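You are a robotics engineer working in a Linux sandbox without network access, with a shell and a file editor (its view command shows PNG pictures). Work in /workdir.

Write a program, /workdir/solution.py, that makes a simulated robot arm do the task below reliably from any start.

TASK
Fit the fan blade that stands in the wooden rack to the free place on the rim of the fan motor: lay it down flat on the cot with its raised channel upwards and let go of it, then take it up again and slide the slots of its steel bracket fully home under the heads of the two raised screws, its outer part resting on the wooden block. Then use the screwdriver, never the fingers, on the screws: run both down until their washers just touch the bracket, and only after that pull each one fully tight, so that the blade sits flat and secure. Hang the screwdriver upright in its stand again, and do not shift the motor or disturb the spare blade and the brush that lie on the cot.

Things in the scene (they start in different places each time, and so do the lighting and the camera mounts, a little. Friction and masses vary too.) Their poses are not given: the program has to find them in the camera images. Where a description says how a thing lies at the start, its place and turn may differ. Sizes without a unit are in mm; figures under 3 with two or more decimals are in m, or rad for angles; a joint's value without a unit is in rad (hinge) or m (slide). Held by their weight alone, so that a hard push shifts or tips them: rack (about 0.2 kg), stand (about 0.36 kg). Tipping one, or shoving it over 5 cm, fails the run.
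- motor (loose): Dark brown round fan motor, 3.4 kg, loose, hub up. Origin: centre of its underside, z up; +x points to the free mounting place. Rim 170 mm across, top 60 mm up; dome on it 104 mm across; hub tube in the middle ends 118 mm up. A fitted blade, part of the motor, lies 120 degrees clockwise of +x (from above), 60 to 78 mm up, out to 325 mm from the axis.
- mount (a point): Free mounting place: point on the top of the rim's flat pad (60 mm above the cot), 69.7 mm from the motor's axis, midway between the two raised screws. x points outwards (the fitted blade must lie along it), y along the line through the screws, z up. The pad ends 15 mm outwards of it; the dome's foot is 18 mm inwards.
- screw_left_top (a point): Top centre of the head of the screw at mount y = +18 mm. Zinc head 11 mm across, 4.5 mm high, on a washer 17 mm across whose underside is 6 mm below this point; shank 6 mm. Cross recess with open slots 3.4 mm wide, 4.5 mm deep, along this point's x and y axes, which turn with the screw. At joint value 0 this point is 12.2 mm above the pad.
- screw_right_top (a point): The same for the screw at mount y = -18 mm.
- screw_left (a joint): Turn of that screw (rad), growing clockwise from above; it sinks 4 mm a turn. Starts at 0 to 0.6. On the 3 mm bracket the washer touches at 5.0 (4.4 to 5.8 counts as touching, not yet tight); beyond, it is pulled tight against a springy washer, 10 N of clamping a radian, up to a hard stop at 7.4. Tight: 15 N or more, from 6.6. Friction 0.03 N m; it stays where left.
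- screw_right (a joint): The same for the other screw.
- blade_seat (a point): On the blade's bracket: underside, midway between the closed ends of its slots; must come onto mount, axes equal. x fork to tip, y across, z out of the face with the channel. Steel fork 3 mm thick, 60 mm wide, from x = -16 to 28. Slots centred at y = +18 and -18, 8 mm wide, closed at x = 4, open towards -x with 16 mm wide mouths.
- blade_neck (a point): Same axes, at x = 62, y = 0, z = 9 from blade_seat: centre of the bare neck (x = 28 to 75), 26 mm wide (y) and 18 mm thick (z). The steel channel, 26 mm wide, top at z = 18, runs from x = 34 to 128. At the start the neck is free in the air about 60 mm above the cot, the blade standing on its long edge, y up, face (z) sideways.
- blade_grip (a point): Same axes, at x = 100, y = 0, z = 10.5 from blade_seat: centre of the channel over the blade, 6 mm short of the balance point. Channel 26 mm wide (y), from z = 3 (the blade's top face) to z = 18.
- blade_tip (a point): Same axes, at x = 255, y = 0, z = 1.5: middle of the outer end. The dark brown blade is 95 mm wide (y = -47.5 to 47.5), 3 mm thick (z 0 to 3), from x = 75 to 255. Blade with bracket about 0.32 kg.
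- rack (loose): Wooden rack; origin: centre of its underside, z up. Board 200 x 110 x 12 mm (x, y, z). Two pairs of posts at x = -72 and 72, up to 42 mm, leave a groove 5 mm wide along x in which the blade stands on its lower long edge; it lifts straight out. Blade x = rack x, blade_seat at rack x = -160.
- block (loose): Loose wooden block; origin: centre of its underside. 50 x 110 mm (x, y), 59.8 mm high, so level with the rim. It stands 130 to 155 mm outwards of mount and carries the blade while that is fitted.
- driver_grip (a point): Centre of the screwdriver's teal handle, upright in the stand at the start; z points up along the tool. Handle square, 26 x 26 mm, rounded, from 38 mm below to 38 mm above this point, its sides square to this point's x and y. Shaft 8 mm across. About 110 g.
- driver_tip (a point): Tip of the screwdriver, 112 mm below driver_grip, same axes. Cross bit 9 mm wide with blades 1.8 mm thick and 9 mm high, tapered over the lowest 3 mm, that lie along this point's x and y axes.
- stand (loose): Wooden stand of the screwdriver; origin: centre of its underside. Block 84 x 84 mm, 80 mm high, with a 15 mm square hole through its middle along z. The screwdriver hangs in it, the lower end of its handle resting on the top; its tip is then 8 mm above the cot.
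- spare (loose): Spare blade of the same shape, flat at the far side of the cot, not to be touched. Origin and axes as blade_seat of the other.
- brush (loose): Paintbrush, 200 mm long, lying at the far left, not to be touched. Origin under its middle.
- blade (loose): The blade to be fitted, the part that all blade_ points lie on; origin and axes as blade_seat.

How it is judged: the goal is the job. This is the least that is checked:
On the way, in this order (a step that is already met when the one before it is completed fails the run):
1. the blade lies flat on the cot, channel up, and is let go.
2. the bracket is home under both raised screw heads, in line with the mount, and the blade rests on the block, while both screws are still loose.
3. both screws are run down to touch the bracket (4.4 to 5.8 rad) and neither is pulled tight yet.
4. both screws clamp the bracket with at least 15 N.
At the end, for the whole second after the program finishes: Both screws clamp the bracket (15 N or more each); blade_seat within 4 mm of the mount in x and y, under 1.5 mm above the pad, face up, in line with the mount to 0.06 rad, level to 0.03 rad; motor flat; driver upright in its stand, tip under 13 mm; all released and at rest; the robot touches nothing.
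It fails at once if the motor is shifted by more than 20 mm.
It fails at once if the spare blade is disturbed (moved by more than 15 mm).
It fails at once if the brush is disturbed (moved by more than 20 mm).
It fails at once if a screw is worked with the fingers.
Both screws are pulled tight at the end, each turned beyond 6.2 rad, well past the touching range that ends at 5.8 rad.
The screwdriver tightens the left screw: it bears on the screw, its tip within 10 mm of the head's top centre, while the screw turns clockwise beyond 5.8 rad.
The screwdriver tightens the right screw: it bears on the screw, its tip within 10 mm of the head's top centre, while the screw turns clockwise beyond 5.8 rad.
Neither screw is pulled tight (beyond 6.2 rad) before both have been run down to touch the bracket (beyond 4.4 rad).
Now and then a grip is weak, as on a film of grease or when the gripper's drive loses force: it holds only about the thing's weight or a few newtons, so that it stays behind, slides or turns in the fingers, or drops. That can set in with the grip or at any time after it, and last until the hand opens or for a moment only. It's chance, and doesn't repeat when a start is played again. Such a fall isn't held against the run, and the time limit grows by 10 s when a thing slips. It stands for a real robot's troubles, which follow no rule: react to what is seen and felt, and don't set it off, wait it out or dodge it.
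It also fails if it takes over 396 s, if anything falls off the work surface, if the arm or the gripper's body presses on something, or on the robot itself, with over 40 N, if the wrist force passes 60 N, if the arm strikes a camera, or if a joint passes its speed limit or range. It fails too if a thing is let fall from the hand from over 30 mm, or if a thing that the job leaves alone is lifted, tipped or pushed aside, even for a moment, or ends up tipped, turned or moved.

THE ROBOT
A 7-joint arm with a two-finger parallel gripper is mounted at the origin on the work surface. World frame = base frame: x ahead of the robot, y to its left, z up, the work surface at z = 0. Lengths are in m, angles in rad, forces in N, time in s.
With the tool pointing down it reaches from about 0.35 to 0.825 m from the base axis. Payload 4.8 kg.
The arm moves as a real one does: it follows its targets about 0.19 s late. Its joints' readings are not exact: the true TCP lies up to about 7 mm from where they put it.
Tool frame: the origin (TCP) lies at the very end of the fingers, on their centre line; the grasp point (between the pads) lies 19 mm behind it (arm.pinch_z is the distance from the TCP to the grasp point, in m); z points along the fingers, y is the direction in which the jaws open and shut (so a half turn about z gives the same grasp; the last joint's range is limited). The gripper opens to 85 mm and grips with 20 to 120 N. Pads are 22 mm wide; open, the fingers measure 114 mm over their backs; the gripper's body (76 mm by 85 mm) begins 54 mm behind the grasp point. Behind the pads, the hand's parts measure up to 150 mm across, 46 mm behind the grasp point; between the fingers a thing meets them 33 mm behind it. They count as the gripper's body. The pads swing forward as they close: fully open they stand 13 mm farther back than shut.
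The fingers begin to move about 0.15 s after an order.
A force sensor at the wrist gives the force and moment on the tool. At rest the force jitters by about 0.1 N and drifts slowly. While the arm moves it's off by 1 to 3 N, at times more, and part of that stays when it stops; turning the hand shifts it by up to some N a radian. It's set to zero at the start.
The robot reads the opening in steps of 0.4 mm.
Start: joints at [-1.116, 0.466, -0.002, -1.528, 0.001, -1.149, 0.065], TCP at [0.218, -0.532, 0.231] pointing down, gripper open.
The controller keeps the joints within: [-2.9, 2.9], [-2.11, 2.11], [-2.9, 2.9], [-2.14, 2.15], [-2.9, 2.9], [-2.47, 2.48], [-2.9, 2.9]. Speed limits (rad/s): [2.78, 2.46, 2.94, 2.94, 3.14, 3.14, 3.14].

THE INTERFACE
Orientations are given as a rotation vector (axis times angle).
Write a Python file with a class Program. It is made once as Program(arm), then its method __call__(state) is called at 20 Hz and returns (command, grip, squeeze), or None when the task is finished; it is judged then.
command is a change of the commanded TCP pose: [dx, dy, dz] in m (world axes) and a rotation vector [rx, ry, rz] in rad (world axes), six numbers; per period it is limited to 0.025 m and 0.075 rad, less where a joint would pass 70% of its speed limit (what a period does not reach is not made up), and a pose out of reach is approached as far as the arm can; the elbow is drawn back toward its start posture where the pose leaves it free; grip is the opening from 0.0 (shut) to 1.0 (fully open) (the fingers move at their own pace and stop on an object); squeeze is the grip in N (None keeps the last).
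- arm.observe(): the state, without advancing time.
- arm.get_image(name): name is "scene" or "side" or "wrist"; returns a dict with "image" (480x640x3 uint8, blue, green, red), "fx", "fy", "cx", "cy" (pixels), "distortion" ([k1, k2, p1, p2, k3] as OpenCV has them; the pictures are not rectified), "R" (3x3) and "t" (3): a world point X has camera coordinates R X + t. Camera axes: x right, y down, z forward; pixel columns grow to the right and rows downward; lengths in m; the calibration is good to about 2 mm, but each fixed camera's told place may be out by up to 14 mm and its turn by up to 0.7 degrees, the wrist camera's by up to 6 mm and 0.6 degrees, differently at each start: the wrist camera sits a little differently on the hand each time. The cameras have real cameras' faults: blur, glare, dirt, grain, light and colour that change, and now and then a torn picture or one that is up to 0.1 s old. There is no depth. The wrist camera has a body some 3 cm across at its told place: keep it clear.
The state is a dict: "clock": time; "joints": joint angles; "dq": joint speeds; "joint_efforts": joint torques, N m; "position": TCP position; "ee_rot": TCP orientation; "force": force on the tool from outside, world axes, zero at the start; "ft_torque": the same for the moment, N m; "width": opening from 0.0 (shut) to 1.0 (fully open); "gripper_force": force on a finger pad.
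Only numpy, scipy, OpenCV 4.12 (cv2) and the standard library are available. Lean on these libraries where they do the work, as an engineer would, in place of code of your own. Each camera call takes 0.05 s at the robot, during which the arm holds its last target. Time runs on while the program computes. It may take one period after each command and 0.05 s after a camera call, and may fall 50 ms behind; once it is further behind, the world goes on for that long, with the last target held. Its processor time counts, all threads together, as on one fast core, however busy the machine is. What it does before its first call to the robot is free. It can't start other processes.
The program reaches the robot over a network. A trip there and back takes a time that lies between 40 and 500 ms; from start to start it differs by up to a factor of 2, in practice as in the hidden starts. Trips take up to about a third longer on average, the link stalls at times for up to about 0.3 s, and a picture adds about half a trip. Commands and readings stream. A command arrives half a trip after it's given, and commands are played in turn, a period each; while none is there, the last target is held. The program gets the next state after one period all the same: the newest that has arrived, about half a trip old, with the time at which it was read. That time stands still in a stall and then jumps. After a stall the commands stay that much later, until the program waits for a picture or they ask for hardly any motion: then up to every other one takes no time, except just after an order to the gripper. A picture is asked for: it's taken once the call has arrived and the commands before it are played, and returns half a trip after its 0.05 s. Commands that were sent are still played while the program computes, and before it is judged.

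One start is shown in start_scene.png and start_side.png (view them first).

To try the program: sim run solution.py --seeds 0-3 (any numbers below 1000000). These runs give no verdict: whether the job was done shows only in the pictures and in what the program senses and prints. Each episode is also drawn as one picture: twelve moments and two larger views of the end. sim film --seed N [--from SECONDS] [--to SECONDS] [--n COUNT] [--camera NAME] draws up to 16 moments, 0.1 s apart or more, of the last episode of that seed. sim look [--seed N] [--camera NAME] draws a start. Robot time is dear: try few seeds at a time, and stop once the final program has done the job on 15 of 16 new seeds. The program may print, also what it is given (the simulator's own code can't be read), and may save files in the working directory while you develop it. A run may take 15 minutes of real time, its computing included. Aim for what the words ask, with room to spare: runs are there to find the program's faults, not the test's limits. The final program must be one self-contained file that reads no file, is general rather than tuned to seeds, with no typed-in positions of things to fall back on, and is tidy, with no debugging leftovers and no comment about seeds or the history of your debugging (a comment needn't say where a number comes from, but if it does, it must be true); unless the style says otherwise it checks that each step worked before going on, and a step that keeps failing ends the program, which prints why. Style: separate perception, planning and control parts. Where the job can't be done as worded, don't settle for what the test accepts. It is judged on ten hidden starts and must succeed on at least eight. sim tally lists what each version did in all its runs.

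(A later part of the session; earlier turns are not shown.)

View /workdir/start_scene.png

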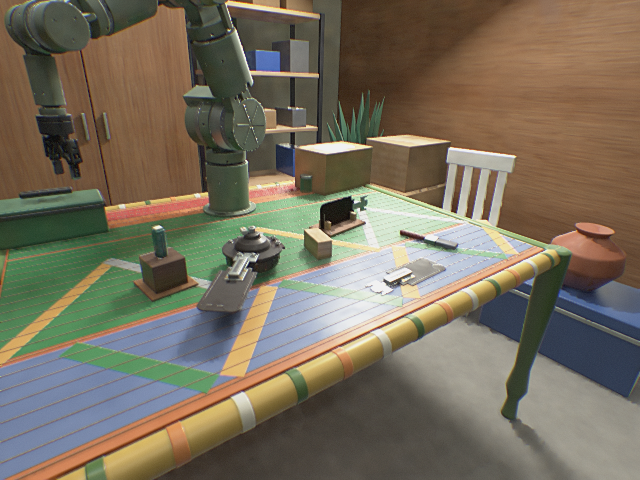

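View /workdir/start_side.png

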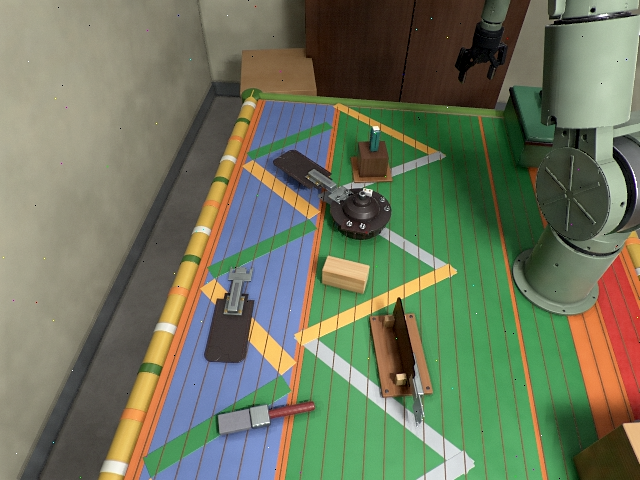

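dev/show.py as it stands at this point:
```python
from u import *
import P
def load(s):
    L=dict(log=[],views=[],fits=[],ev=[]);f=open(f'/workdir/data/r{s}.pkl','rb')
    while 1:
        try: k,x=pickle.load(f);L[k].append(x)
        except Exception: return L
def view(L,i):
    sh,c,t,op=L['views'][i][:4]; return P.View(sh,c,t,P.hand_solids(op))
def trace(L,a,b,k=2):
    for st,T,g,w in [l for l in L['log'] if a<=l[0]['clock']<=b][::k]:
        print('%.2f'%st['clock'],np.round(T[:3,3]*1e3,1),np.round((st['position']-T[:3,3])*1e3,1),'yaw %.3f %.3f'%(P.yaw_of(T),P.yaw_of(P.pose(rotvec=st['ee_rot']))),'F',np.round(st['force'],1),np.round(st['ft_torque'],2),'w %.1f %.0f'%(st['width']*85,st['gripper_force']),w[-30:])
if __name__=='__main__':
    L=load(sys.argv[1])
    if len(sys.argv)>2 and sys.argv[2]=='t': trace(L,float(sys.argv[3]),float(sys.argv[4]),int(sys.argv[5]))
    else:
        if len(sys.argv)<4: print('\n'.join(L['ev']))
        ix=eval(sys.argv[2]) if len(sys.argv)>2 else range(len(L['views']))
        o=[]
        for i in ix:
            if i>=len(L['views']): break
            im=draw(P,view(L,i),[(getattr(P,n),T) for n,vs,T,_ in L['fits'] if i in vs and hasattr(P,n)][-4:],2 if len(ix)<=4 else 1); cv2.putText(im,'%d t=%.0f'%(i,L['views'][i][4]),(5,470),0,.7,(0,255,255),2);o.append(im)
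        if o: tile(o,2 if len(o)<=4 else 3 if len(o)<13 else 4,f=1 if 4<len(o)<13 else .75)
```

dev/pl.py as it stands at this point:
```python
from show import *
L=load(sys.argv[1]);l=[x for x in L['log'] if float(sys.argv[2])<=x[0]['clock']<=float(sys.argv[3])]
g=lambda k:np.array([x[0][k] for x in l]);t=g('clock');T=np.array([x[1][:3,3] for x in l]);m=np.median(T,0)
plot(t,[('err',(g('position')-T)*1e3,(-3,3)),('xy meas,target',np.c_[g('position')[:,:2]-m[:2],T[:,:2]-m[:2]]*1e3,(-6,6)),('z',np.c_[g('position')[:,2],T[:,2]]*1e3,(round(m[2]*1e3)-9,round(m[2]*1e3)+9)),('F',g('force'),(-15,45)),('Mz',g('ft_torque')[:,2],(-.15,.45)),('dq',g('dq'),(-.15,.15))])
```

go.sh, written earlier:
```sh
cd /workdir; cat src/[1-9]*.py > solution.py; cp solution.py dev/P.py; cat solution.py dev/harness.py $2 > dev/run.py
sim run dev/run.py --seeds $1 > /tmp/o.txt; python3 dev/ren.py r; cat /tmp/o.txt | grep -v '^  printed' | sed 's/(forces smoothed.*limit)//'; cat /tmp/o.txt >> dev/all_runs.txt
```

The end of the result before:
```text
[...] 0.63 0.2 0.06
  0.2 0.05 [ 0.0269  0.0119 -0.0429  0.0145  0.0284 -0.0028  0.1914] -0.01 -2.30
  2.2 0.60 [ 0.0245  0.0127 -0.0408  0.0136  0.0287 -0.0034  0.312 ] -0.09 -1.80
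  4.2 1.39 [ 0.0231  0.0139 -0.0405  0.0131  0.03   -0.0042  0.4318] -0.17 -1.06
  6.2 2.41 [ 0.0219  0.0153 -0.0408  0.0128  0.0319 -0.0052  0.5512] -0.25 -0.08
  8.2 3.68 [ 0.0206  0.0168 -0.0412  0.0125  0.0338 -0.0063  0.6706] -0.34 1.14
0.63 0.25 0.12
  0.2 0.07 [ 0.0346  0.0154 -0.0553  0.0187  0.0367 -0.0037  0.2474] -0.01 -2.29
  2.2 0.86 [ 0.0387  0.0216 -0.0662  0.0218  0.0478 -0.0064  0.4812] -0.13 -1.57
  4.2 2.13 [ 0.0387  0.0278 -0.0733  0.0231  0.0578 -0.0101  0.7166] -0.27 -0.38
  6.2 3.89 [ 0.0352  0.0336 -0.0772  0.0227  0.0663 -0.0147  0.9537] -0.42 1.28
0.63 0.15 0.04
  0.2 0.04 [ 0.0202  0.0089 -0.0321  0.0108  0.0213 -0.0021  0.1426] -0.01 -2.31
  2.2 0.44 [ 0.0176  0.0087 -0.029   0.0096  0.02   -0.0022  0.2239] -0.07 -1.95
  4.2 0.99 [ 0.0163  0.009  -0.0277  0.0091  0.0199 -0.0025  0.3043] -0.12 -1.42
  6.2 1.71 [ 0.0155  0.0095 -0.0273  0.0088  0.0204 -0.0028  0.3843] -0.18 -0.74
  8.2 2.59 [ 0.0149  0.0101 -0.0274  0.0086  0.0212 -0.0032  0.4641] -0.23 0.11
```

```bash
cd /workdir && cat > dev/x7.py <<'E'
def _yield(self, press):
    force = self.load()
    sideways = unit(force[:2]) * np.clip(0.15 * (np.linalg.norm(force[:2]) - 1.2), 0, 1.0)
    down = np.clip(0.06 * (press - force[2]), -1.5, 1.0)
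    rad = unit(origin(self.target) * [1, 1, 0])
    flex = (0.3 * np.cross(EZ, rad) - 1.1 * rad) * (force[2] > 2 and press>5)
    return (np.r_[sideways, 0] + down * (flex - EZ)) * MM * PERIOD
Robot.yielding=_yield
def _run(self):
    r=self.robot
    yield from self.survey()
    yield from self.attempt("fitting the blade", self.fit_blade, self.recover_blade, 3)
    yield from self.take_driver()
    yield from self.gauge_height()
    t=np.arange(900)*PERIOD
    plans=[(0,.2+.04*t,3),(1,.2+.04*t,3),(0,.12+.02*t,30),(1,np.minimum(.15+.03*t+np.maximum(t-5,0)*1.5,1.4),25),(0,np.minimum(.05+.02*t+np.maximum(t-4.5,0)*3,1.45),25),(1,.05+.008*t,38)]
    def ts(screw,goal,room):
        _,rates,press=plans[0]
        before=screw.turned;swept=sent=peak=at=0;yaw=yaw_of(r.tool)
        for k,rate in enumerate(rates):
            sink=rate*Screw.SINKING*(1 if press<5 else .6)+.0015*(k<14)
            yield from r.turn_about(self.tip_at(r.target),-rate*PERIOD,r.yielding(press)-PERIOD*sink*EZ)
            swept, yaw = swept + wrap(yaw - yaw_of(r.tool)), yaw_of(r.tool);sent+=rate*PERIOD
            if r.torque()>.8*peak: at=swept
            peak=max(peak,r.torque())
            if press<5 and before+sent>5.05: screw.turned=5.05;break
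            if press>5 and (peak>.15 and r.torque()<.35*peak or sent>3.4 or r.load()[2]>45): screw.turned=before+at-np.pi/4;break
        dbg('END',peak,screw.turned,self.depth_in(screw)*1e3)
        for rate in rates[k+1:k+(17 if press<5 else 9)]: yield from r.turn_about(self.tip_at(r.target),-rate*PERIOD,(.008 if press<5 else .03)*PERIOD*EZ)
    self.turn_screw=ts
    while plans:
        yield from self.stroke(self.screws[plans[0][0]],0);plans.pop(0)
        if len(plans)%2==0:
            v=yield from self.look_from(self.tool_for_tip(pose(apply(self.mount,(0,0,.06)),(yaw_of(self.mount)-1.5)*EZ)))
            m=refine(MOTOR,[v],self.motor,[.002,.002,.001,.001,.001,.03],12,(.07,0,.06)).pose;b=refine(BLADE,[v],self.mount,[.002,.002,.001,.003,.003,.03],12).pose
            dbg('SKEW',yaw_of(inv(m)@b),origin(inv(m@MOUNT_ON_MOTOR)@b)*1e3)
Job.run=_run
E
bash dev/go.sh 1-2 dev/x7.py; cd dev; for s in 1 2; do python3 show.py $s 'range(0)' | awk '$1>70'; done
```

```text
seed 1: ran (150.89 s, 3.02 s of it while the program computed)
  peaks : {'wrist_N': 22.09, 'joint_speed': 0.69}
    /workdir/data/tmp_376478158771.pkl
    Traceback (most recent call last):
      File "/workdir/dev/run.py", line 1164, in __call__
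        try: r=super().__call__(st)
               ~~~~~~~~~~~~~~~~^^^^
      File "/workdir/dev/run.py", line 1120, in __call__
        return next(self.steps, None)
      File "/workdir/dev/run.py", line 1213, in _run
        yield from self.stroke(self.screws[plans[0][0]],0);plans.pop(0)
        ^^^^^^^^^^^^^^^^^^^^^^^^^^^^^^^^^^^^^^^^^^^^^^^^^^
      File "/workdir/dev/run.py", line 1045, in stroke
        yield from self.seat_bit(screw, tip)
      File "/workdir/dev/run.py", line 1067, in seat_bit
        raise Setback(f"the bit does not enter the cross of the {screw.name} screw")
    program.Setback: the bit does not enter the cross of the right screw
    
    lag 0.63
seed 2: ran (96.61 s, 2.51 s of it while the program computed)
  peaks : {'wrist_N': 44.74, 'joint_speed': 0.45}
    /workdir/data/tmp_376140188097.pkl
    Traceback (most recent call last):
      File "/workdir/dev/run.py", line 1164, in __call__
        try: r=super().__call__(st)
               ~~~~~~~~~~~~~~~~^^^^
      File "/workdir/dev/run.py", line 1120, in __call__
        return next(self.steps, None)
      File "/workdir/dev/run.py", line 1194, in _run
        yield from self.take_driver()
      File "/workdir/dev/run.py", line 1026, in take_driver
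        yield from robot.move(shift(z=0.075) @ robot.target, 0.06, settle=False)
      File "/workdir/dev/run.py", line 732, in move
        yield from self.step(T)
      File "/workdir/dev/run.py", line 714, in step
        raise Setback("it slipped out of the fingers")
    program.Setback: it slipped out of the fingers
    
    lag 0.79
seed 1 drawn, picture: /workdir/pics/film_40_1.png
seed 2 drawn, picture: /workdir/pics/film_40_2.png
2 run
70.6 touch (array([577.13, 104.26,  68.13]), np.float64(5.9))
73.7 see_mount fit MOTOR v[9] sup 0.61 d [ 0.65 -0.64 -0.92] [ 0.03  0.03 -1.25] at [567.71 -68.77  -3.49]
73.7 inspect_bracket fit BLADE v[9] sup 0.65 d [-0.52  0.06  1.18] [-0.29 -0.68  3.14] at [571.81   0.27  57.71]
73.7 cross v9 sup 0.98 [-0.03  0.33] dturn -0.20
73.7    SCREW left 0.10
73.7 cross v9 sup 0.97 [ 0.42 -0.16] dturn 0.29
73.7    SCREW right 0.59
81.5 take_driver fit STAND v[10, 11] sup 0.85 d [ 1.31 -0.53  0.92] [ 1.15 -1.04 -4.29] at [ 483.6  -364.43   -1.22]
81.5 take_driver fit HUNG_DRIVER v[10, 11] sup 0.76 d [ 0.04 -0.01  0.39] [-0.01 -0.04 -0.98] at [ 483.87 -364.84  118.58]
94.8 held v12 sup 0.77 tip [ -0.81  -0.12 109.73]
100.8 touch (array([573.9 ,  16.46, 169.04]), np.float64(6.2))
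100.8 GAUGE -0.22434588787307447
104.7 held v13 sup 0.75 tip [ -0.82  -0.05 109.73]
104.7 cross v13 sup 0.94 [0.17 0.12] dturn -0.00
104.7    SCREW left 0.10
112.0 SEATED [0.12 0.04 0.21]
123.6 END 0.047451474135642505 5.05 2.2546460962289823
126.2 held v14 sup 0.74 tip [ -0.82  -0.04 109.73]
126.2 cross v14 sup 0.81 [ 0.24 -3.68] dturn 0.62
126.2    SCREW left 5.67
128.6 held v15 sup 0.71 tip [ -0.84  -0.14 109.72]
128.6 cross v15 sup 0.86 [-0.45  0.16] dturn 0.00
128.6    SCREW right 0.59
136.2 MISS -6.187013224309021 [-1.01  0.    7.82] [-50.01 -40.75   0.  ]
142.0 MISS -6.213526070583536 [0.09 1.23 7.35] [-49.88 -40.69   0.  ]
142.8 MISS -5.86394042796852 [-0.96  1.63 13.56] [-51.56 -39.36   0.  ]
148.5 MISS -6.211719167108775 [-1.81 -0.52  7.6 ] [-49.97 -40.75   0.  ]
149.3 MISS -5.829064214481747 [-3.   -0.98 14.47] [-51.08 -42.58   0.  ]
71.9 touch None
75.3 touch (array([594.85,  24.4 ,  68.11]), np.float64(5.5))
78.7 see_mount fit MOTOR v[9] sup 0.63 d [ 0.68 -0.16  0.04] [-0.05  0.04 -1.61] at [ 536.83 -139.19   -3.19]
78.7 inspect_bracket fit BLADE v[9] sup 0.61 d [-0.48 -0.16  0.81] [ 0.57 -0.35  3.12] at [560.26 -74.12  57.7 ]
78.7 cross v9 sup 0.97 [-0.03  0.21] dturn -0.23
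78.7    SCREW left 0.07
78.7 cross v9 sup 0.97 [ 0.45 -0.15] dturn -0.23
78.7    SCREW right 0.07
86.6 take_driver fit STAND v[10, 11] sup 0.76 d [0.23 0.32 0.18] [-0.19 -1.53 -0.55] at [ 506.27 -312.61   -1.26]
86.6 take_driver fit HUNG_DRIVER v[10, 11] sup 0.80 d [0.06 0.   0.31] [ 0.11 -0.57  1.51] at [ 506.06 -312.23  118.23]
```

```bash
cd /workdir/dev; python3 show.py 2 t 88 97 3; python3 show.py 1 t 124 137 6; python3 pl.py 1 109 127; cp ../pics/a.png ../pics/b.png; python3 show.py 1 '[14,15]' q
```

View /workdir/pics/b.png

View /workdir/pics/a.png

View /workdir/pics/film_40_2.png

```text
88.03 [ 505.9 -312.9  169.7] [ 0.  -0.5  9.3] yaw -0.212 -0.241 F [ 0.   0.4 -0. ] [-0.   -0.01  0.01] w 85.2 0 take_driver/move/step
88.15 [ 505.9 -312.9  162.1] [-0.  -0.6 17. ] yaw -0.186 -0.241 F [0.2 0.4 0. ] [ 0.   -0.   -0.01] w 85.2 0 take_driver/move/step
88.33 [ 505.9 -312.7  153.3] [-0.3 -0.7 25.8] yaw -0.157 -0.241 F [0.  0.3 0.1] [ 0.   -0.   -0.01] w 69.3 0 take_driver/move/step
88.44 [ 506.  -312.6  144.4] [-0.4 -0.7 34.7] yaw -0.127 -0.239 F [ 0.1  0.4 -0.2] [ 0.01 -0.   -0.01] w 53.9 0 take_driver/move/step
88.62 [ 506.  -312.5  135.5] [-0.4 -0.7 41.8] yaw -0.098 -0.228 F [-0.1  0.3  0.6] [ 0.02  0.02 -0.  ] w 49.9 0 take_driver/move/step
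88.78 [ 506.  -312.4  127. ] [ 3.2 -2.6 46.5] yaw -0.069 -0.212 F [0.4 0.4 0.9] [-0.02 -0.01 -0.01] w 49.9 0 take_driver/move/step
88.93 [ 506.  -312.3  120. ] [ 2.4 -1.9 44.5] yaw -0.046 -0.188 F [-0.9  0.2  0.3] [0.01 0.01 0.  ] w 49.9 0 take_driver/move/step
89.01 [ 506.1 -312.3  115.5] [ 0.8 -1.  43.7] yaw -0.031 -0.175 F [-0.2 -0.   0.1] [ 0.02  0.02 -0.01] w 49.9 0 take_driver/move/step
89.22 [ 506.1 -312.2  113.6] [ 1.4  1.5 32. ] yaw -0.025 -0.129 F [0.3 0.5 0.5] [ 0.01  0.   -0.  ] w 49.9 0 take_driver/move/step
89.37 [ 506.1 -312.2  113.2] [ 0.9  0.5 24.1] yaw -0.024 -0.101 F [-0.1  0.7 -0.1] [-0.01 -0.    0.  ] w 49.9 0 take_driver/move/step
89.52 [ 506.1 -312.2  113.2] [ 0.1 -0.3 15.5] yaw -0.024 -0.074 F [-0.3  0.8 -0. ] [ 0.    0.   -0.01] w 49.9 0 e_driver/move/settle/wait/step
89.59 [ 506.1 -312.2  113.2] [-0.  -0.3 11.6] yaw -0.024 -0.062 F [-0.4  0.3  0.4] [-0.01  0.01 -0.01] w 49.9 0 e_driver/move/settle/wait/step
89.78 [ 506.1 -312.2  113.2] [-0.1 -0.3  4.2] yaw -0.024 -0.038 F [-0.   0.2  0.3] [ 0.02 -0.01 -0.01] w 49.9 0 e_driver/move/settle/wait/step
89.98 [ 506.1 -312.2  113.2] [ 0.4 -0.4  1.2] yaw -0.024 -0.026 F [-0.2 -0.   0.3] [-0.01  0.01 -0.  ] w 49.9 0 e_driver/move/settle/wait/step
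90.13 [ 506.1 -312.2  113.2] [-0.1 -1.3  0.8] yaw -0.024 -0.023 F [ 0.4  0.4 -0.3] [ 0.01 -0.01  0.  ] w 49.9 0 e_driver/move/settle/wait/step
90.22 [ 506.1 -312.2  113.2] [-1.2 -2.5  0.8] yaw -0.024 -0.024 F [-0.4  0.5 -0.1] [-0.03  0.02  0.01] w 49.9 0 e_driver/move/settle/wait/step
90.42 [ 506.1 -312.2  113.2] [-1.7 -1.1  0.2] yaw -0.024 -0.023 F [-0.1  0.3  0.2] [-0.01 -0.01 -0.02] w 49.9 0 e_driver/move/settle/wait/step
90.56 [ 506.1 -312.2  113.2] [-1.7  0.1 -0.3] yaw -0.024 -0.023 F [0.1 0.5 0.3] [0.   0.01 0.  ] w 49.9 0 e_driver/move/settle/wait/step
90.72 [ 506.1 -312.2  113.2] [-2.1  0.6 -0.7] yaw -0.024 -0.023 F [0.  0.5 0.1] [ 0.   -0.01 -0.  ] w 49.9 0 e_driver/move/settle/wait/step
90.87 [ 506.1 -312.2  113.2] [-1.9  0.6 -0.6] yaw -0.024 -0.023 F [-0.1  0.7  0.2] [ 0.    0.01 -0.  ] w 49.9 0 e_driver/move/settle/wait/step
91.03 [ 506.1 -312.2  113.2] [-0.2 -0.3  0.4] yaw -0.024 -0.024 F [0.2 0.5 0.1] [ 0.   -0.01  0.  ] w 49.9 0 e_driver/move/settle/wait/step
91.17 [ 506.1 -312.2  113.2] [ 0.2 -0.4  0.5] yaw -0.024 -0.024 F [ 0.2  0.6 -0. ] [-0.01 -0.    0.  ] w 49.9 0 e_driver/move/settle/wait/step
91.33 [ 506.1 -312.2  113.2] [ 0.3 -0.5  0.6] yaw -0.024 -0.024 F [0.  0.3 0.2] [-0.01 -0.   -0.01] w 49.9 0 grasp/_await_fingers/wait/step
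91.47 [ 506.1 -312.2  113.2] [ 0.5 -0.6  0.6] yaw -0.024 -0.024 F [0.3 0.5 0.2] [-0.01  0.01  0.  ] w 49.9 0 grasp/_await_fingers/wait/step
91.63 [ 506.1 -312.2  113.2] [ 0.5 -0.6  0.7] yaw -0.024 -0.024 F [0.  0.5 0. ] [-0.   -0.01  0.  ] w 49.9 0 grasp/_await_fingers/wait/step
91.74 [ 506.1 -312.2  113.2] [ 0.6 -0.7  0.7] yaw -0.024 -0.024 F [ 0.   0.4 -0. ] [ 0.   -0.02 -0.01] w 49.9 0 grasp/_await_fingers/wait/step
91.92 [ 506.1 -312.2  113.2] [ 0.6 -0.7  0.7] yaw -0.024 -0.024 F [-0.   0.5  0.1] [-0.01 -0.    0.01] w 49.9 0 grasp/_await_fingers/wait/step
92.08 [ 506.1 -312.2  113.2] [ 0.7 -0.7  0.7] yaw -0.024 -0.024 F [ 0.   0.3 -0.2] [-0.    0.01 -0.01] w 41.7 0 grasp/_await_fingers/wait/step
92.23 [ 506.1 -312.2  113.2] [ 0.4 -0.6  0.8] yaw -0.024 -0.024 F [ 0.2  0.4 -1. ] [-0.01 -0.01  0.01] w 25.5 23 grasp/_await_fingers/wait/step
92.37 [ 506.1 -312.2  113.2] [ 0.3 -0.5  0.7] yaw -0.024 -0.024 F [0.5 0.5 1.7] [ 0.04 -0.1  -0.  ] w 25.5 23 take_driver/grasp/wait/step
92.50 [ 506.1 -312.2  113.2] [ 0.3 -0.5  0.7] yaw -0.024 -0.024 F [0.2 0.3 0.6] [-0.01  0.   -0.  ] w 25.9 7 take_driver/grasp/wait/step
92.67 [ 506.1 -312.2  113.2] [ 0.1 -0.4  0.6] yaw -0.024 -0.024 F [0.3 0.3 0.1] [-0.05 -0.03 -0.  ] w 25.9 6 take_driver/move/step
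92.80 [ 506.1 -312.2  113.6] [-0.  -0.3  0.3] yaw -0.024 -0.024 F [0.3 0.3 0.3] [-0.03 -0.02 -0.  ] w 25.9 6 take_driver/move/step
92.95 [ 506.1 -312.2  115.5] [ 0.  -0.4 -1.6] yaw -0.024 -0.024 F [0.2 0.5 0. ] [-0.02  0.    0.  ] w 25.9 6 take_driver/move/step
93.12 [ 506.1 -312.2  119.8] [ 0.  -0.4 -5.9] yaw -0.024 -0.024 F [ 0.1  0.5 -0.4] [ 0.  0. -0.] w 25.9 6 take_driver/move/step
93.28 [ 506.1 -312.2  126.6] [  0.1  -0.4 -12.7] yaw -0.024 -0.024 F [ 0.3  0.5 -0.3] [ 0.04  0.01 -0.  ] w 25.9 6 take_driver/move/step
93.42 [ 506.1 -312.2  134.9] [  0.1  -0.4 -21. ] yaw -0.024 -0.024 F [ 0.1  0.5 -0.4] [0.05 0.02 0.01] w 25.9 6 take_driver/move/step
93.58 [ 506.1 -312.2  143.5] [  0.1  -0.4 -29.4] yaw -0.024 -0.024 F [ 0.1  0.1 -0.4] [-0.04 -0.01  0.  ] w 25.9 6 take_driver/move/step
93.72 [ 506.1 -312.2  152.2] [ -0.5  -0.1 -37.5] yaw -0.024 -0.024 F [ 0.5 -0.1 -0.4] [-0.02 -0.02 -0.01] w 25.9 6 take_driver/move/step
93.88 [ 506.1 -312.2  160.8] [ -1.4   0.4 -44.1] yaw -0.024 -0.024 F [-0.  -0.3 -1.2] [-0.03 -0.01 -0.  ] w 25.9 6 take_driver/move/step
94.01 [ 506.1 -312.2  169.4] [ -1.1   0.3 -46.6] yaw -0.024 -0.024 F [ 0.5  0.5 -1.1] [ 0.08  0.01 -0.01] w 25.9 5 take_driver/move/step
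94.15 [ 506.1 -312.2  177.4] [  0.   -0.3 -44.1] yaw -0.024 -0.024 F [-0.3  0.6 -0.7] [ 0.06  0.01 -0.  ] w 25.9 6 take_driver/move/step
94.32 [ 506.1 -312.2  183.4] [  0.5  -0.7 -39.1] yaw -0.024 -0.024 F [ 0.4  0.3 -0.5] [0.02 0.   0.01] w 25.9 6 take_driver/move/step
94.47 [ 506.1 -312.2  186.9] [  0.2  -0.5 -34.8] yaw -0.024 -0.024 F [ 0.2  0.5 -0.4] [-0.03 -0.    0.01] w 25.5 6 take_driver/move/step
94.53 [ 506.1 -312.2  188.1] [  0.1  -0.4 -33. ] yaw -0.024 -0.024 F [0.3 0.7 0.1] [-0.02 -0.01 -0.  ] w 23.0 0 take_driver/move/step
124.01 [552.5   3.4 173.1] [-1.1 -1.1 -1.3] yaw 2.422 2.865 F [-1.9 -0.2  5.1] [-0.27  0.23  0.01] w 25.2 70 stroke/ts/turn_about/step
124.31 [552.7   3.5 175.5] [-1.7  2.4 -1. ] yaw 2.216 2.667 F [-1.2  1.2 -0.6] [0.02 0.02 0.01] w 25.2 69 stroke/ts/turn_about/step
124.61 [552.7   3.5 178.3] [-0.7 -2.4 -1. ] yaw 2.182 2.505 F [-0.7  2.  -0.4] [ 0.11 -0.05  0.  ] w 25.2 69 stroke/look_from/move/step
124.89 [552.7   3.5 192.3] [-34.9 -30.1 -21.3] yaw 2.182 2.364 F [-0.6  1.7 -1.3] [0.03 0.01 0.01] w 25.2 69 stroke/look_from/move/step
125.21 [552.7   3.5 204.6] [-50.  -40.1 -20.8] yaw 2.182 2.289 F [-0.7  0.9 -1. ] [-0.    0.04  0.  ] w 25.2 69 stroke/look_from/move/step
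125.49 [552.7   3.5 205.9] [-52.1 -42.1  -5.8] yaw 2.182 2.276 F [-1.4  2.1 -0.7] [0.   0.04 0.02] w 25.2 69 stroke/look_from/wait/step
125.80 [552.7   3.5 205.9] [-51.9 -43.    7.5] yaw 2.182 2.277 F [-1.   1.2 -0.6] [-0.01  0.03  0.  ] w 25.2 69 stroke/look_from/wait/step
126.04 [552.7   3.5 205.9] [-52.2 -42.9   8.8] yaw 2.182 2.277 F [-1.1  1.6 -0.9] [0.   0.05 0.01] w 25.2 69 stroke/look_from/wait/step
127.07 [556.2   2.9 205.7] [-55.8 -42.2   9. ] yaw 2.211 2.278 F [-1.4  1.3 -0.8] [0.   0.03 0.02] w 25.2 69 stroke/look_from/move/step
127.33 [575.1  -0.5 204.8] [-74.6 -38.9   9.9] yaw 2.364 2.279 F [-1.3  1.4 -0.6] [0.02 0.03 0.02] w 25.2 69 stroke/look_from/move/step
127.67 [589.1  -3.  204.2] [-84.6 -36.7  11.1] yaw 2.479 2.330 F [-1.7  1.7 -0.9] [0.   0.05 0.01] w 25.2 69 stroke/look_from/move/step
127.97 [590.   -3.1 204.2] [-65.4 -41.2  10.9] yaw 2.487 2.485 F [-1.2  1.4 -0.6] [0.06 0.01 0.02] w 25.2 69 stroke/look_from/wait/step
128.25 [590.   -3.1 204.2] [-53.5 -44.4   9.9] yaw 2.487 2.567 F [-1.3  1.4 -0.7] [-0.02  0.03 -0.01] w 25.2 69 stroke/look_from/wait/step
128.56 [590.   -3.1 204.2] [-52.2 -42.5   9.2] yaw 2.487 2.584 F [-1.6  1.5 -0.7] [-0.01  0.03  0.01] w 25.2 69 stroke/look_from/wait/step
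129.63 [590.   -3.1 202.5] [-52.  -43.1  11.6] yaw 2.487 2.582 F [-1.8  1.2 -1.1] [-0.01  0.04  0.01] w 25.2 69 stroke/seat_bit/move/step
129.91 [589.9  -3.1 197. ] [-52.7 -44.3  14.6] yaw 2.487 2.581 F [-1.6  0.6 -0.7] [-0.01  0.03  0.01] w 25.2 69 stroke/seat_bit/move/step
130.23 [589.8  -3.  191.2] [-51.9 -42.6  19.3] yaw 2.487 2.583 F [-1.3  1.  -0.7] [0.01 0.01 0.  ] w 25.2 69 stroke/seat_bit/move/step
130.53 [589.7  -2.9 185.5] [-51.4 -42.7  19.5] yaw 2.487 2.585 F [-1.3  1.4 -0.5] [-0.    0.03  0.01] w 25.2 69 stroke/seat_bit/move/step
130.84 [589.6  -2.9 182.2] [-50.6 -42.4  16.7] yaw 2.487 2.588 F [-1.   1.5 -0.5] [-0.01  0.03  0.  ] w 25.2 69 stroke/seat_bit/move/step
131.12 [589.6  -2.9 181.8] [-51.9 -42.9  12.1] yaw 2.487 2.583 F [-1.4  1.6 -0.9] [-0.01  0.03  0.  ] w 25.2 69 stroke/seat_bit/step
131.43 [589.6  -2.9 181.4] [-52.2 -42.9   9.7] yaw 2.487 2.583 F [-1.3  1.2 -0.6] [-0.    0.03  0.01] w 25.2 69 stroke/seat_bit/step
131.74 [589.6  -2.9 180.9] [-52.3 -43.   10.1] yaw 2.487 2.582 F [-1.3  1.5 -0.9] [-0.01  0.04 -0.01] w 25.2 69 stroke/seat_bit/step
132.04 [589.6  -2.9 180.5] [-52.5 -43.1   9.7] yaw 2.487 2.582 F [-1.4  1.2 -0.8] [-0.02  0.05  0.  ] w 25.2 69 stroke/seat_bit/step
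132.32 [589.6  -2.9 180. ] [-52.5 -43.    9.9] yaw 2.487 2.582 F [-1.7  1.1 -1. ] [-0.    0.04  0.01] w 25.2 69 stroke/seat_bit/step
132.63 [589.6  -2.9 179.6] [-52.5 -43.1   9.8] yaw 2.487 2.582 F [-1.5  1.  -0.7] [-0.    0.04  0.  ] w 25.2 69 stroke/seat_bit/step
132.88 [589.6  -2.9 179.1] [-52.5 -43.    9.9] yaw 2.487 2.582 F [-1.8  1.  -0.7] [-0.    0.04  0.01] w 25.2 69 stroke/seat_bit/step
133.24 [589.6  -2.9 178.7] [-52.4 -43.    9.8] yaw 2.487 2.582 F [-1.4  1.2 -0.8] [-0.    0.04  0.01] w 25.2 69 stroke/seat_bit/step
133.53 [589.6  -2.9 178.2] [-52.3 -43.    9.9] yaw 2.487 2.582 F [-1.4  1.1 -0.8] [-0.02  0.02  0.01] w 25.2 69 stroke/seat_bit/step
133.67 [589.6  -2.9 177.8] [-52.3 -42.9  10.1] yaw 2.487 2.582 F [-1.2  1.2 -0.8] [-0.01  0.04  0.01] w 25.2 69 stroke/seat_bit/step
134.14 [589.6  -2.9 177.3] [-52.1 -42.9  10. ] yaw 2.487 2.583 F [-1.6  1.2 -0.8] [-0.01  0.04  0.01] w 25.2 69 stroke/seat_bit/step
134.43 [589.6  -2.9 176.9] [-52.1 -42.9  10.1] yaw 2.487 2.583 F [-1.6  1.  -1. ] [-0.01  0.02  0.  ] w 25.2 69 stroke/seat_bit/step
134.69 [589.6  -2.9 176.4] [-51.9 -42.8  10. ] yaw 2.487 2.583 F [-1.5  1.3 -0.9] [-0.    0.04  0.  ] w 25.2 69 stroke/seat_bit/step
135.00 [589.6  -2.9 176. ] [-51.8 -42.7   9.9] yaw 2.487 2.584 F [-1.3  1.3 -0.7] [-0.01  0.01 -0.01] w 25.2 69 stroke/seat_bit/step
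135.32 [589.6  -2.9 175.5] [-51.6 -42.7   9.9] yaw 2.487 2.584 F [-1.6  1.  -0.9] [-0.01  0.02  0.01] w 25.2 69 stroke/seat_bit/step
135.62 [589.6  -2.9 175.1] [-52.3 -43.    9.9] yaw 2.487 2.582 F [-1.6  1.2 -0.7] [0.01 0.06 0.01] w 25.2 69 stroke/seat_bit/step
135.89 [589.6  -2.9 174.6] [-52.2 -43.   10. ] yaw 2.487 2.583 F [-1.8  1.   2.6] [0.01 0.13 0.01] w 25.2 69 stroke/seat_bit/step
136.23 [589.6  -2.9 174.3] [-52.1 -43.   10. ] yaw 2.487 2.583 F [-2.4  1.3  8. ] [0.06 0.22 0.01] w 25.2 70 stroke/seat_bit/move/step
136.51 [589.2  -2.5 178.2] [-51.6 -43.3   5.8] yaw 2.487 2.583 F [-2.4  1.4 12. ] [0.11 0.29 0.  ] w 25.2 71 stroke/seat_bit/move/step
136.82 [588.7  -2.2 182.1] [-51.1 -43.7   2. ] yaw 2.487 2.583 F [-2.7  1.1  8.1] [0.05 0.29 0.01] w 25.2 71 stroke/seat_bit/move/step
```

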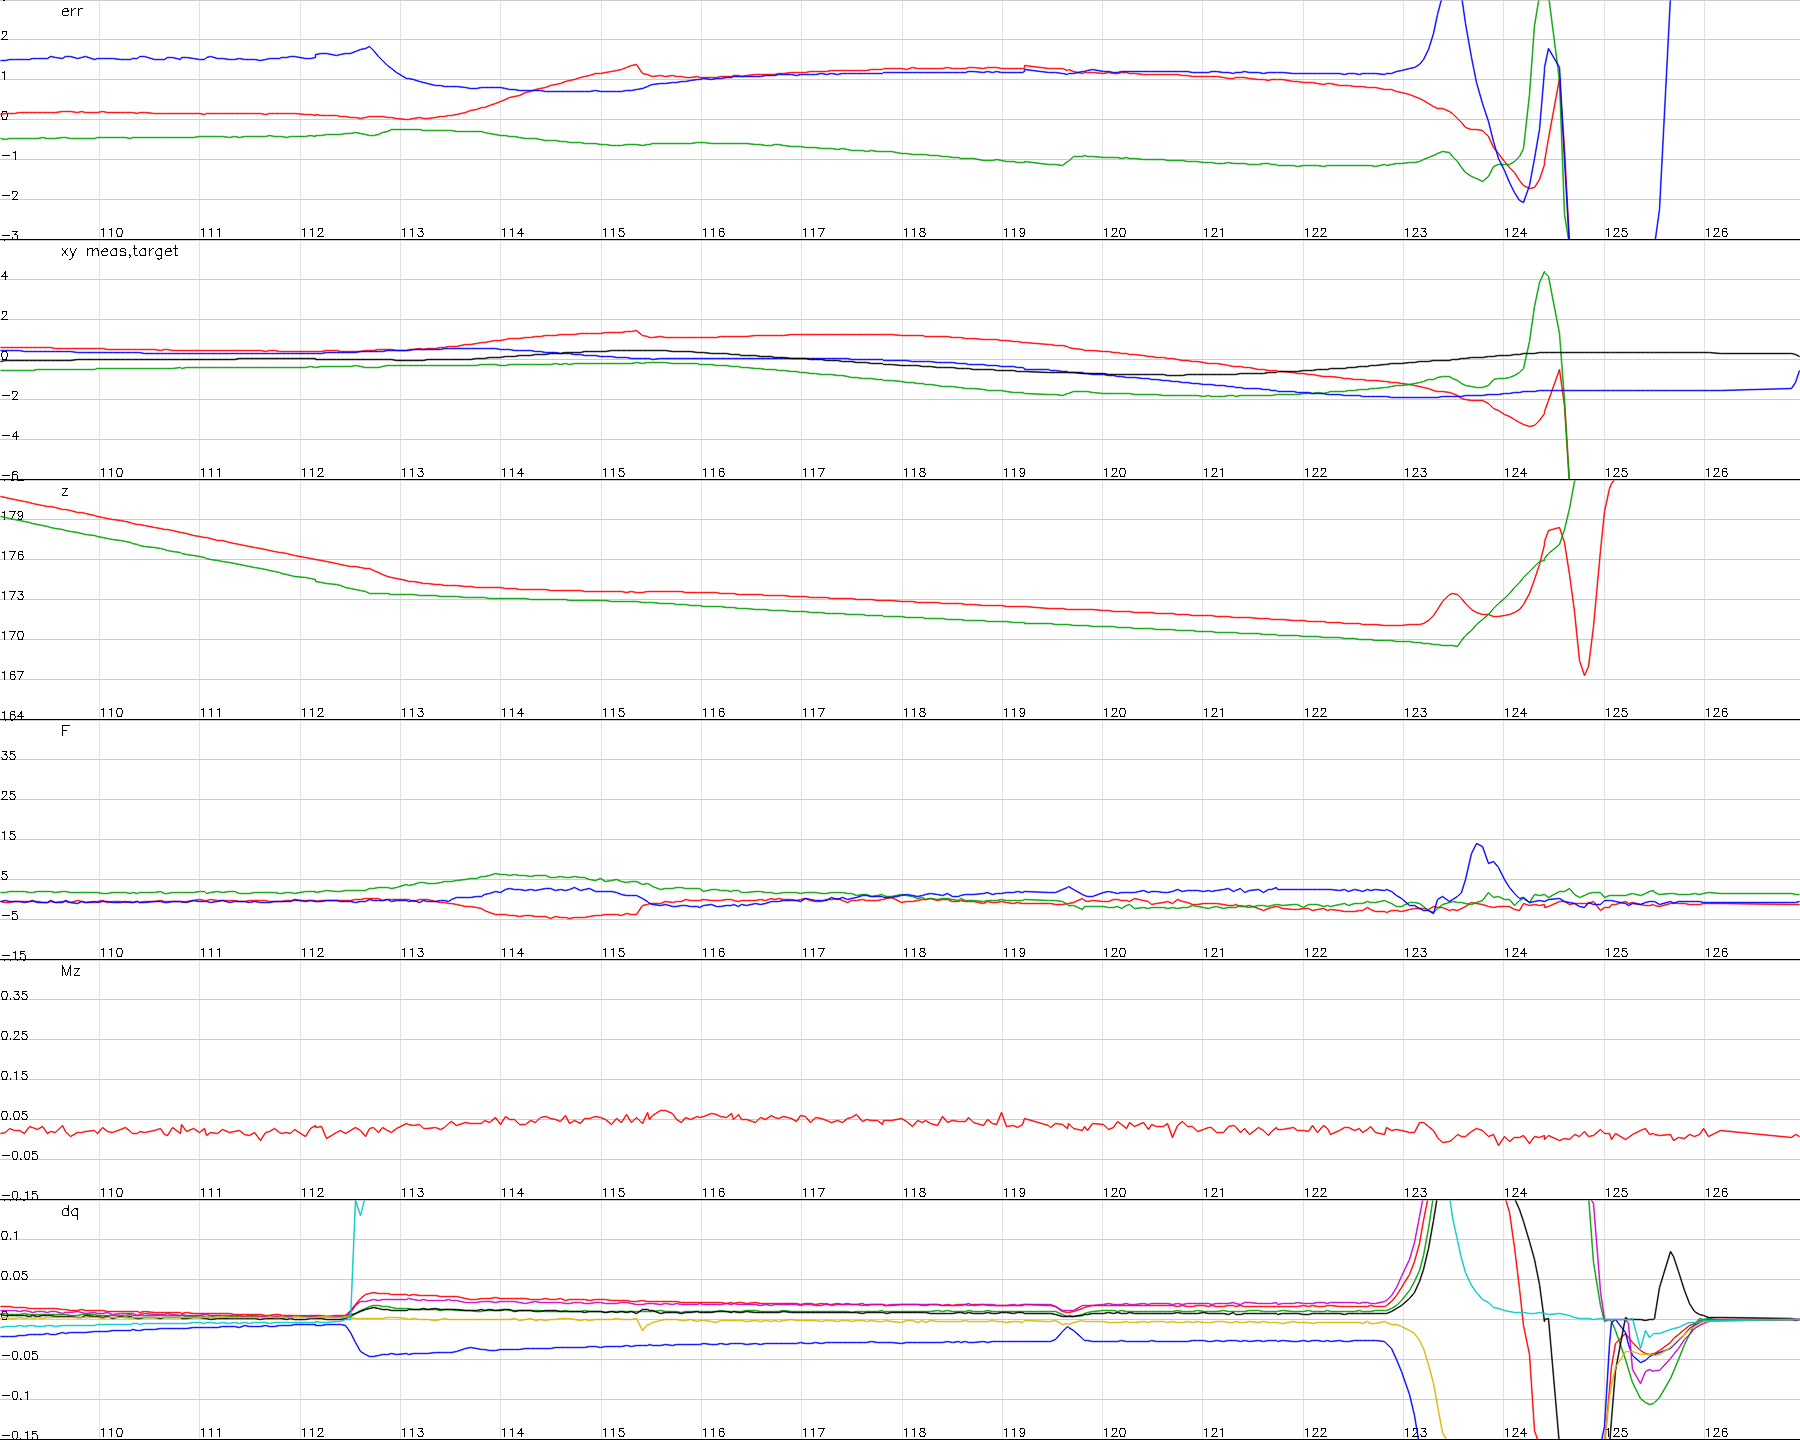

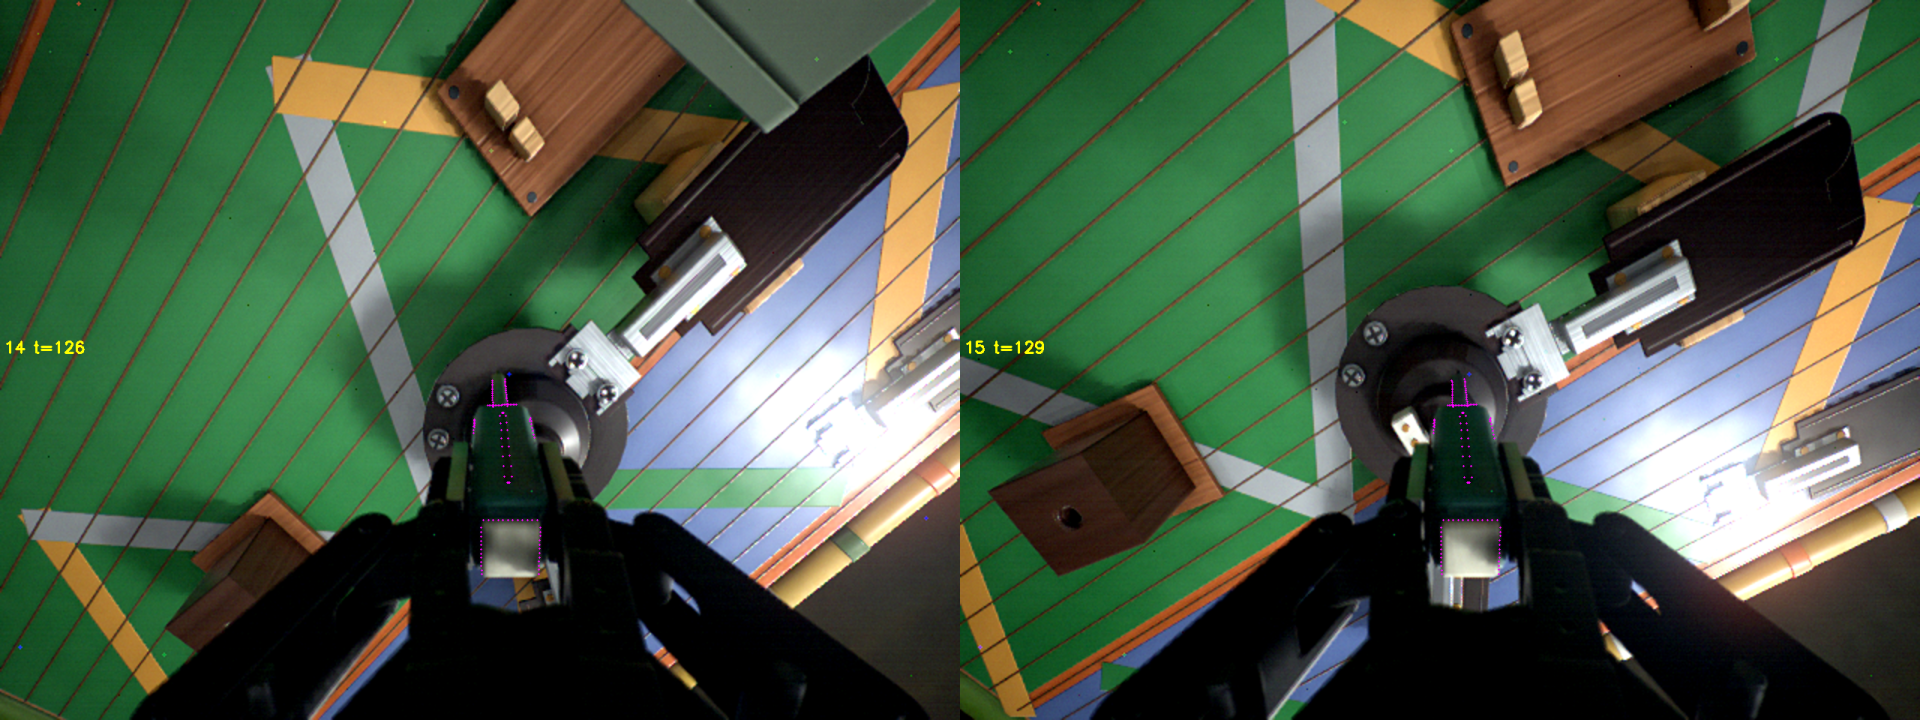

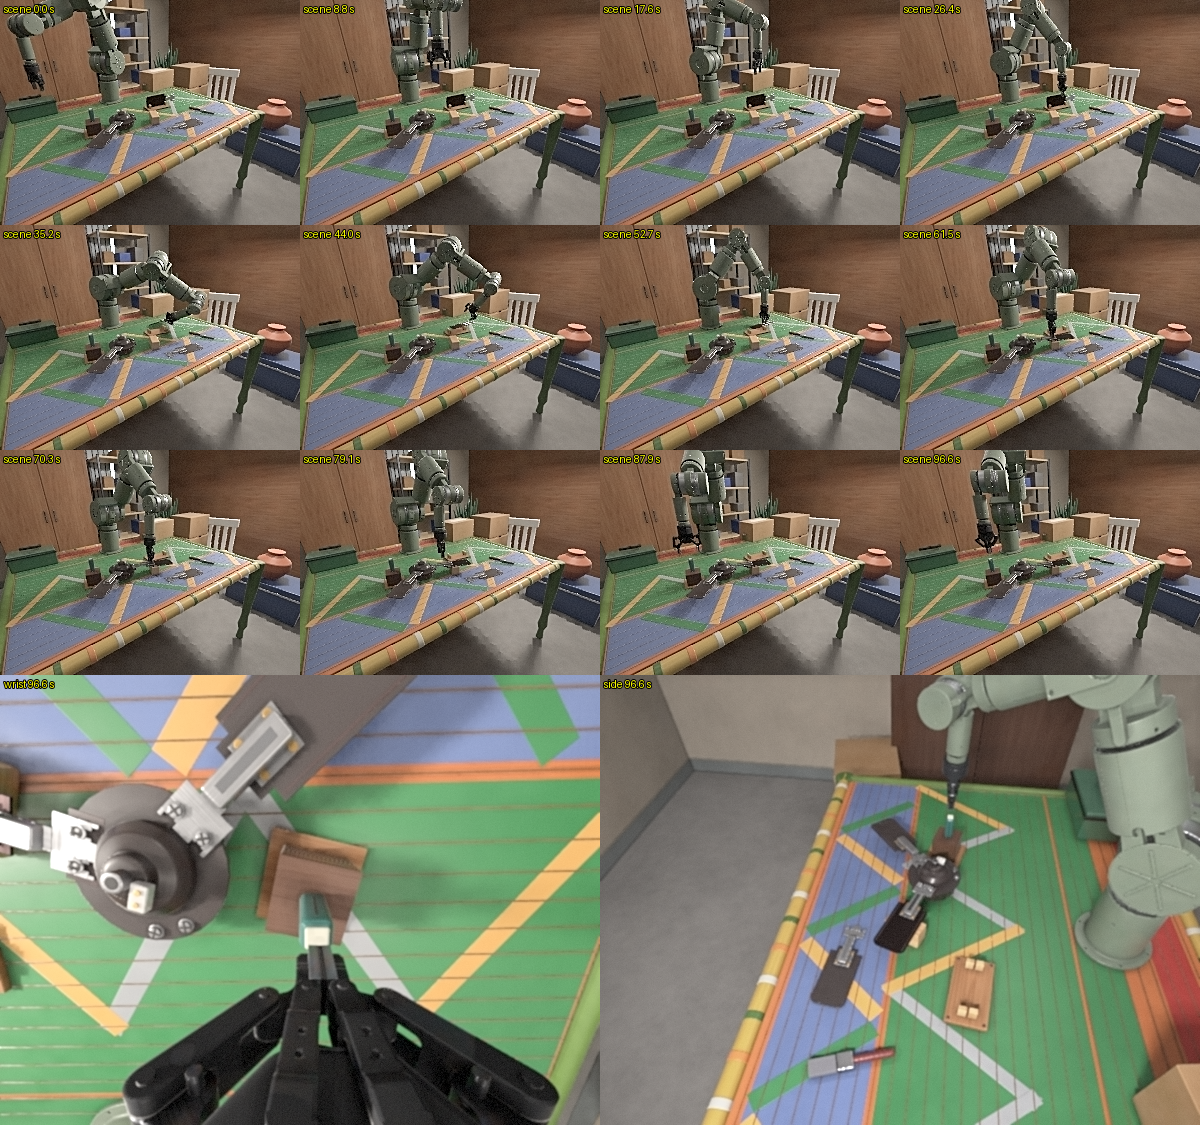

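```bash
cd /workdir/dev; cat > pk.py <<'E'
from show import *
for s in sys.argv[1:]:
    L=load(s)['log'];F=np.array([np.linalg.norm(x[0]['force']) for x in L]);from scipy.signal import find_peaks
    print(s,[(round(L[i][0]['clock'],1),round(F[i]),'/'.join(L[i][3].split('/')[1:4])) for i in find_peaks(F,12,distance=100)[0]])
E
python3 pk.py 1 2 d0 c0; python3 - <<'E'
from show import *
L=load('1')['log']
for x in L:
    if 122.4<x[0]['clock']<123.6: print(round(x[0]['clock'],2),np.array(x[0]['joints'])[[2,6]],np.array(x[0]['dq'])[[2,6]])
E
python3 show.py 2 'range(0)' | head -20
```

```text
1 [(49.6, 25, 'fit_blade/take_blade/rise_to'), (123.7, 14, 'ts/turn_about/step'), (136.7, 15, 'seat_bit/move/step'), (142.7, 13, 'seat_bit/move/step'), (149.1, 14, 'seat_bit/move/step')]
2 [(52.8, 54, 'fit_blade/take_blade/rise_to')]
d0 [(92.7, 15, 'move/step'), (138.0, 16, 'look_from/move/step'), (156.6, 16, 'ts/turn_about/step'), (161.6, 59, 'ts/turn_about/step'), (166.9, 26, 'ts/turn_about/step'), (172.6, 27, 'ts/turn_about/step'), (177.6, 29, 'ts/turn_about/step'), (183.3, 32, 'ts/turn_about/step'), (204.6, 33, 'ts/turn_about/step'), (211.6, 35, 'ts/turn_about/step'), (236.5, 25, 'ts/turn_about/step')]
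c0 [(52.3, 23, 'fit_blade/take_blade/rise_to'), (137.8, 41, 'drive_screws/stroke/look_from'), (172.8, 40, 'drive_screws/stroke/look_from'), (194.1, 14, 'drive_screws/stroke/turn_screw'), (199.8, 45, 'drive_screws/stroke/look_from'), (218.7, 14, 'drive_screws/stroke/turn_screw'), (225.5, 41, 'drive_screws/stroke/look_from'), (243.0, 21, 'open/_await_fingers/wait')]
122.41 [-0.3225  2.3328] [-0.0271  0.5694]
122.45 [-0.3236  2.3567] [-0.027   0.5715]
122.51 [-0.3252  2.3903] [-0.0265  0.5738]
122.56 [-0.3265  2.4192] [-0.0268  0.5752]
122.59 [-0.3274  2.4385] [-0.0266  0.5762]
122.64 [-0.3287  2.4676] [-0.0268  0.5785]
122.67 [-0.3294  2.4821] [-0.0267  0.5799]
122.72 [-0.3307  2.5114] [-0.0263  0.582 ]
122.81 [-0.3332  2.5652] [-0.0272  0.5839]
122.83 [-0.3339  2.5798] [-0.0295  0.5829]
122.88 [-0.3355  2.6092] [-0.0369  0.58  ]
122.93 [-0.3376  2.6382] [-0.05    0.5745]
122.98 [-0.3405  2.667 ] [-0.0658  0.5677]
123.06 [-0.3466  2.7094] [-0.0946  0.5551]
123.11 [-0.3519  2.737 ] [-0.1211  0.5413]
123.16 [-0.3589  2.7636] [-0.1631  0.5151]
123.2 [-0.3667  2.7846] [-0.2151  0.4844]
123.25 [-0.3796  2.8076] [-0.3061  0.4295]
123.3 [-0.3978  2.8276] [-0.4273  0.3608]
123.34 [-0.418   2.8415] [-0.5418  0.3015]
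123.39 [-0.4484  2.8549] [-0.6729  0.2307]
123.46 [-0.4982  2.8678] [-0.8111  0.1578]
123.49 [-0.5261  2.8726] [-0.8604  0.1283]
123.53 [-0.5629  2.8773] [-0.9048  0.0995]
123.58 [-0.6012  2.881 ] [-0.9339  0.0766]
13.0 rank MOTOR [0.67 0.32 0.25] at [ 539.92 -139.56   -0.97] yaw 1.228
13.0 rank BLOCK [0.56 0.48 0.23] at [606.87  66.09  -0.27] yaw -1.979
13.0 rank STAND [0.75 0.49 0.32] at [ 505.97 -312.87   -1.44] yaw -1.812
13.0 rank LOADED_RACK [0.65 0.52 0.39 0.38] at [411.55 233.08  -2.15] yaw -1.689
21.5 lay_blade fit LOADED_RACK v[3, 4] sup 0.47 d [-0.95 -1.04  0.02] [7.8  1.74 3.59] at [410.63 234.15  -2.13]
21.5 racked_blade fit BLADE v[3, 4] sup 0.65 d [ 0.44  0.52 -0.58] [38.78 -5.13 -0.59] at [430.37 392.47  57.94]
37.0 touch (array([301.32, 403.51,  34.89]), np.float64(7.5))
45.6 take_blade fit BLADE v[5] sup 0.73 d [-1.35  2.24 -0.21] [ 0.06  0.26 10.86] at [291.56 510.6   -0.71]
48.4 take_blade fit BLADE v[6] sup 0.66 d [ 0.4  -0.73  0.67] [0.5  0.18 1.52] at [290.85 510.18  -0.04]
58.8 see_mount fit MOTOR v[7] sup 0.73 d [-1.18  3.39 -2.14] [-0.01  0.   -0.8 ] at [ 536.34 -139.53   -3.12]
58.8 slide_blade_home fit BLADE v[7] sup 0.66 d [-1.15 -0.05 -0.85] [ 0.31  0.29 -1.34] at [574.88 -42.42 119.23]
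61.4 see_mount fit MOTOR v[8] sup 0.69 d [-0.19 -0.18 -0.11] [ 0.01 -0.    0.1 ] at [ 536.44 -139.78   -3.23]
61.4 slide_blade_home fit BLADE v[8] sup 0.67 d [-0.02  0.02  0.  ] [0.37 9.68 0.3 ] at [568.63 -49.87  65.98]
66.5 touch (array([603.76,  49.32,  67.61]), np.float64(1.1))
71.9 touch None
75.3 touch (array([594.85,  24.4 ,  68.11]), np.float64(5.5))
78.7 see_mount fit MOTOR v[9] sup 0.63 d [ 0.68 -0.16  0.04] [-0.05  0.04 -1.61] at [ 536.83 -139.19   -3.19]
78.7 inspect_bracket fit BLADE v[9] sup 0.61 d [-0.48 -0.16  0.81] [ 0.57 -0.35  3.12] at [560.26 -74.12  57.7 ]
78.7 cross v9 sup 0.97 [-0.03  0.21] dturn -0.23
78.7    SCREW left 0.07
```

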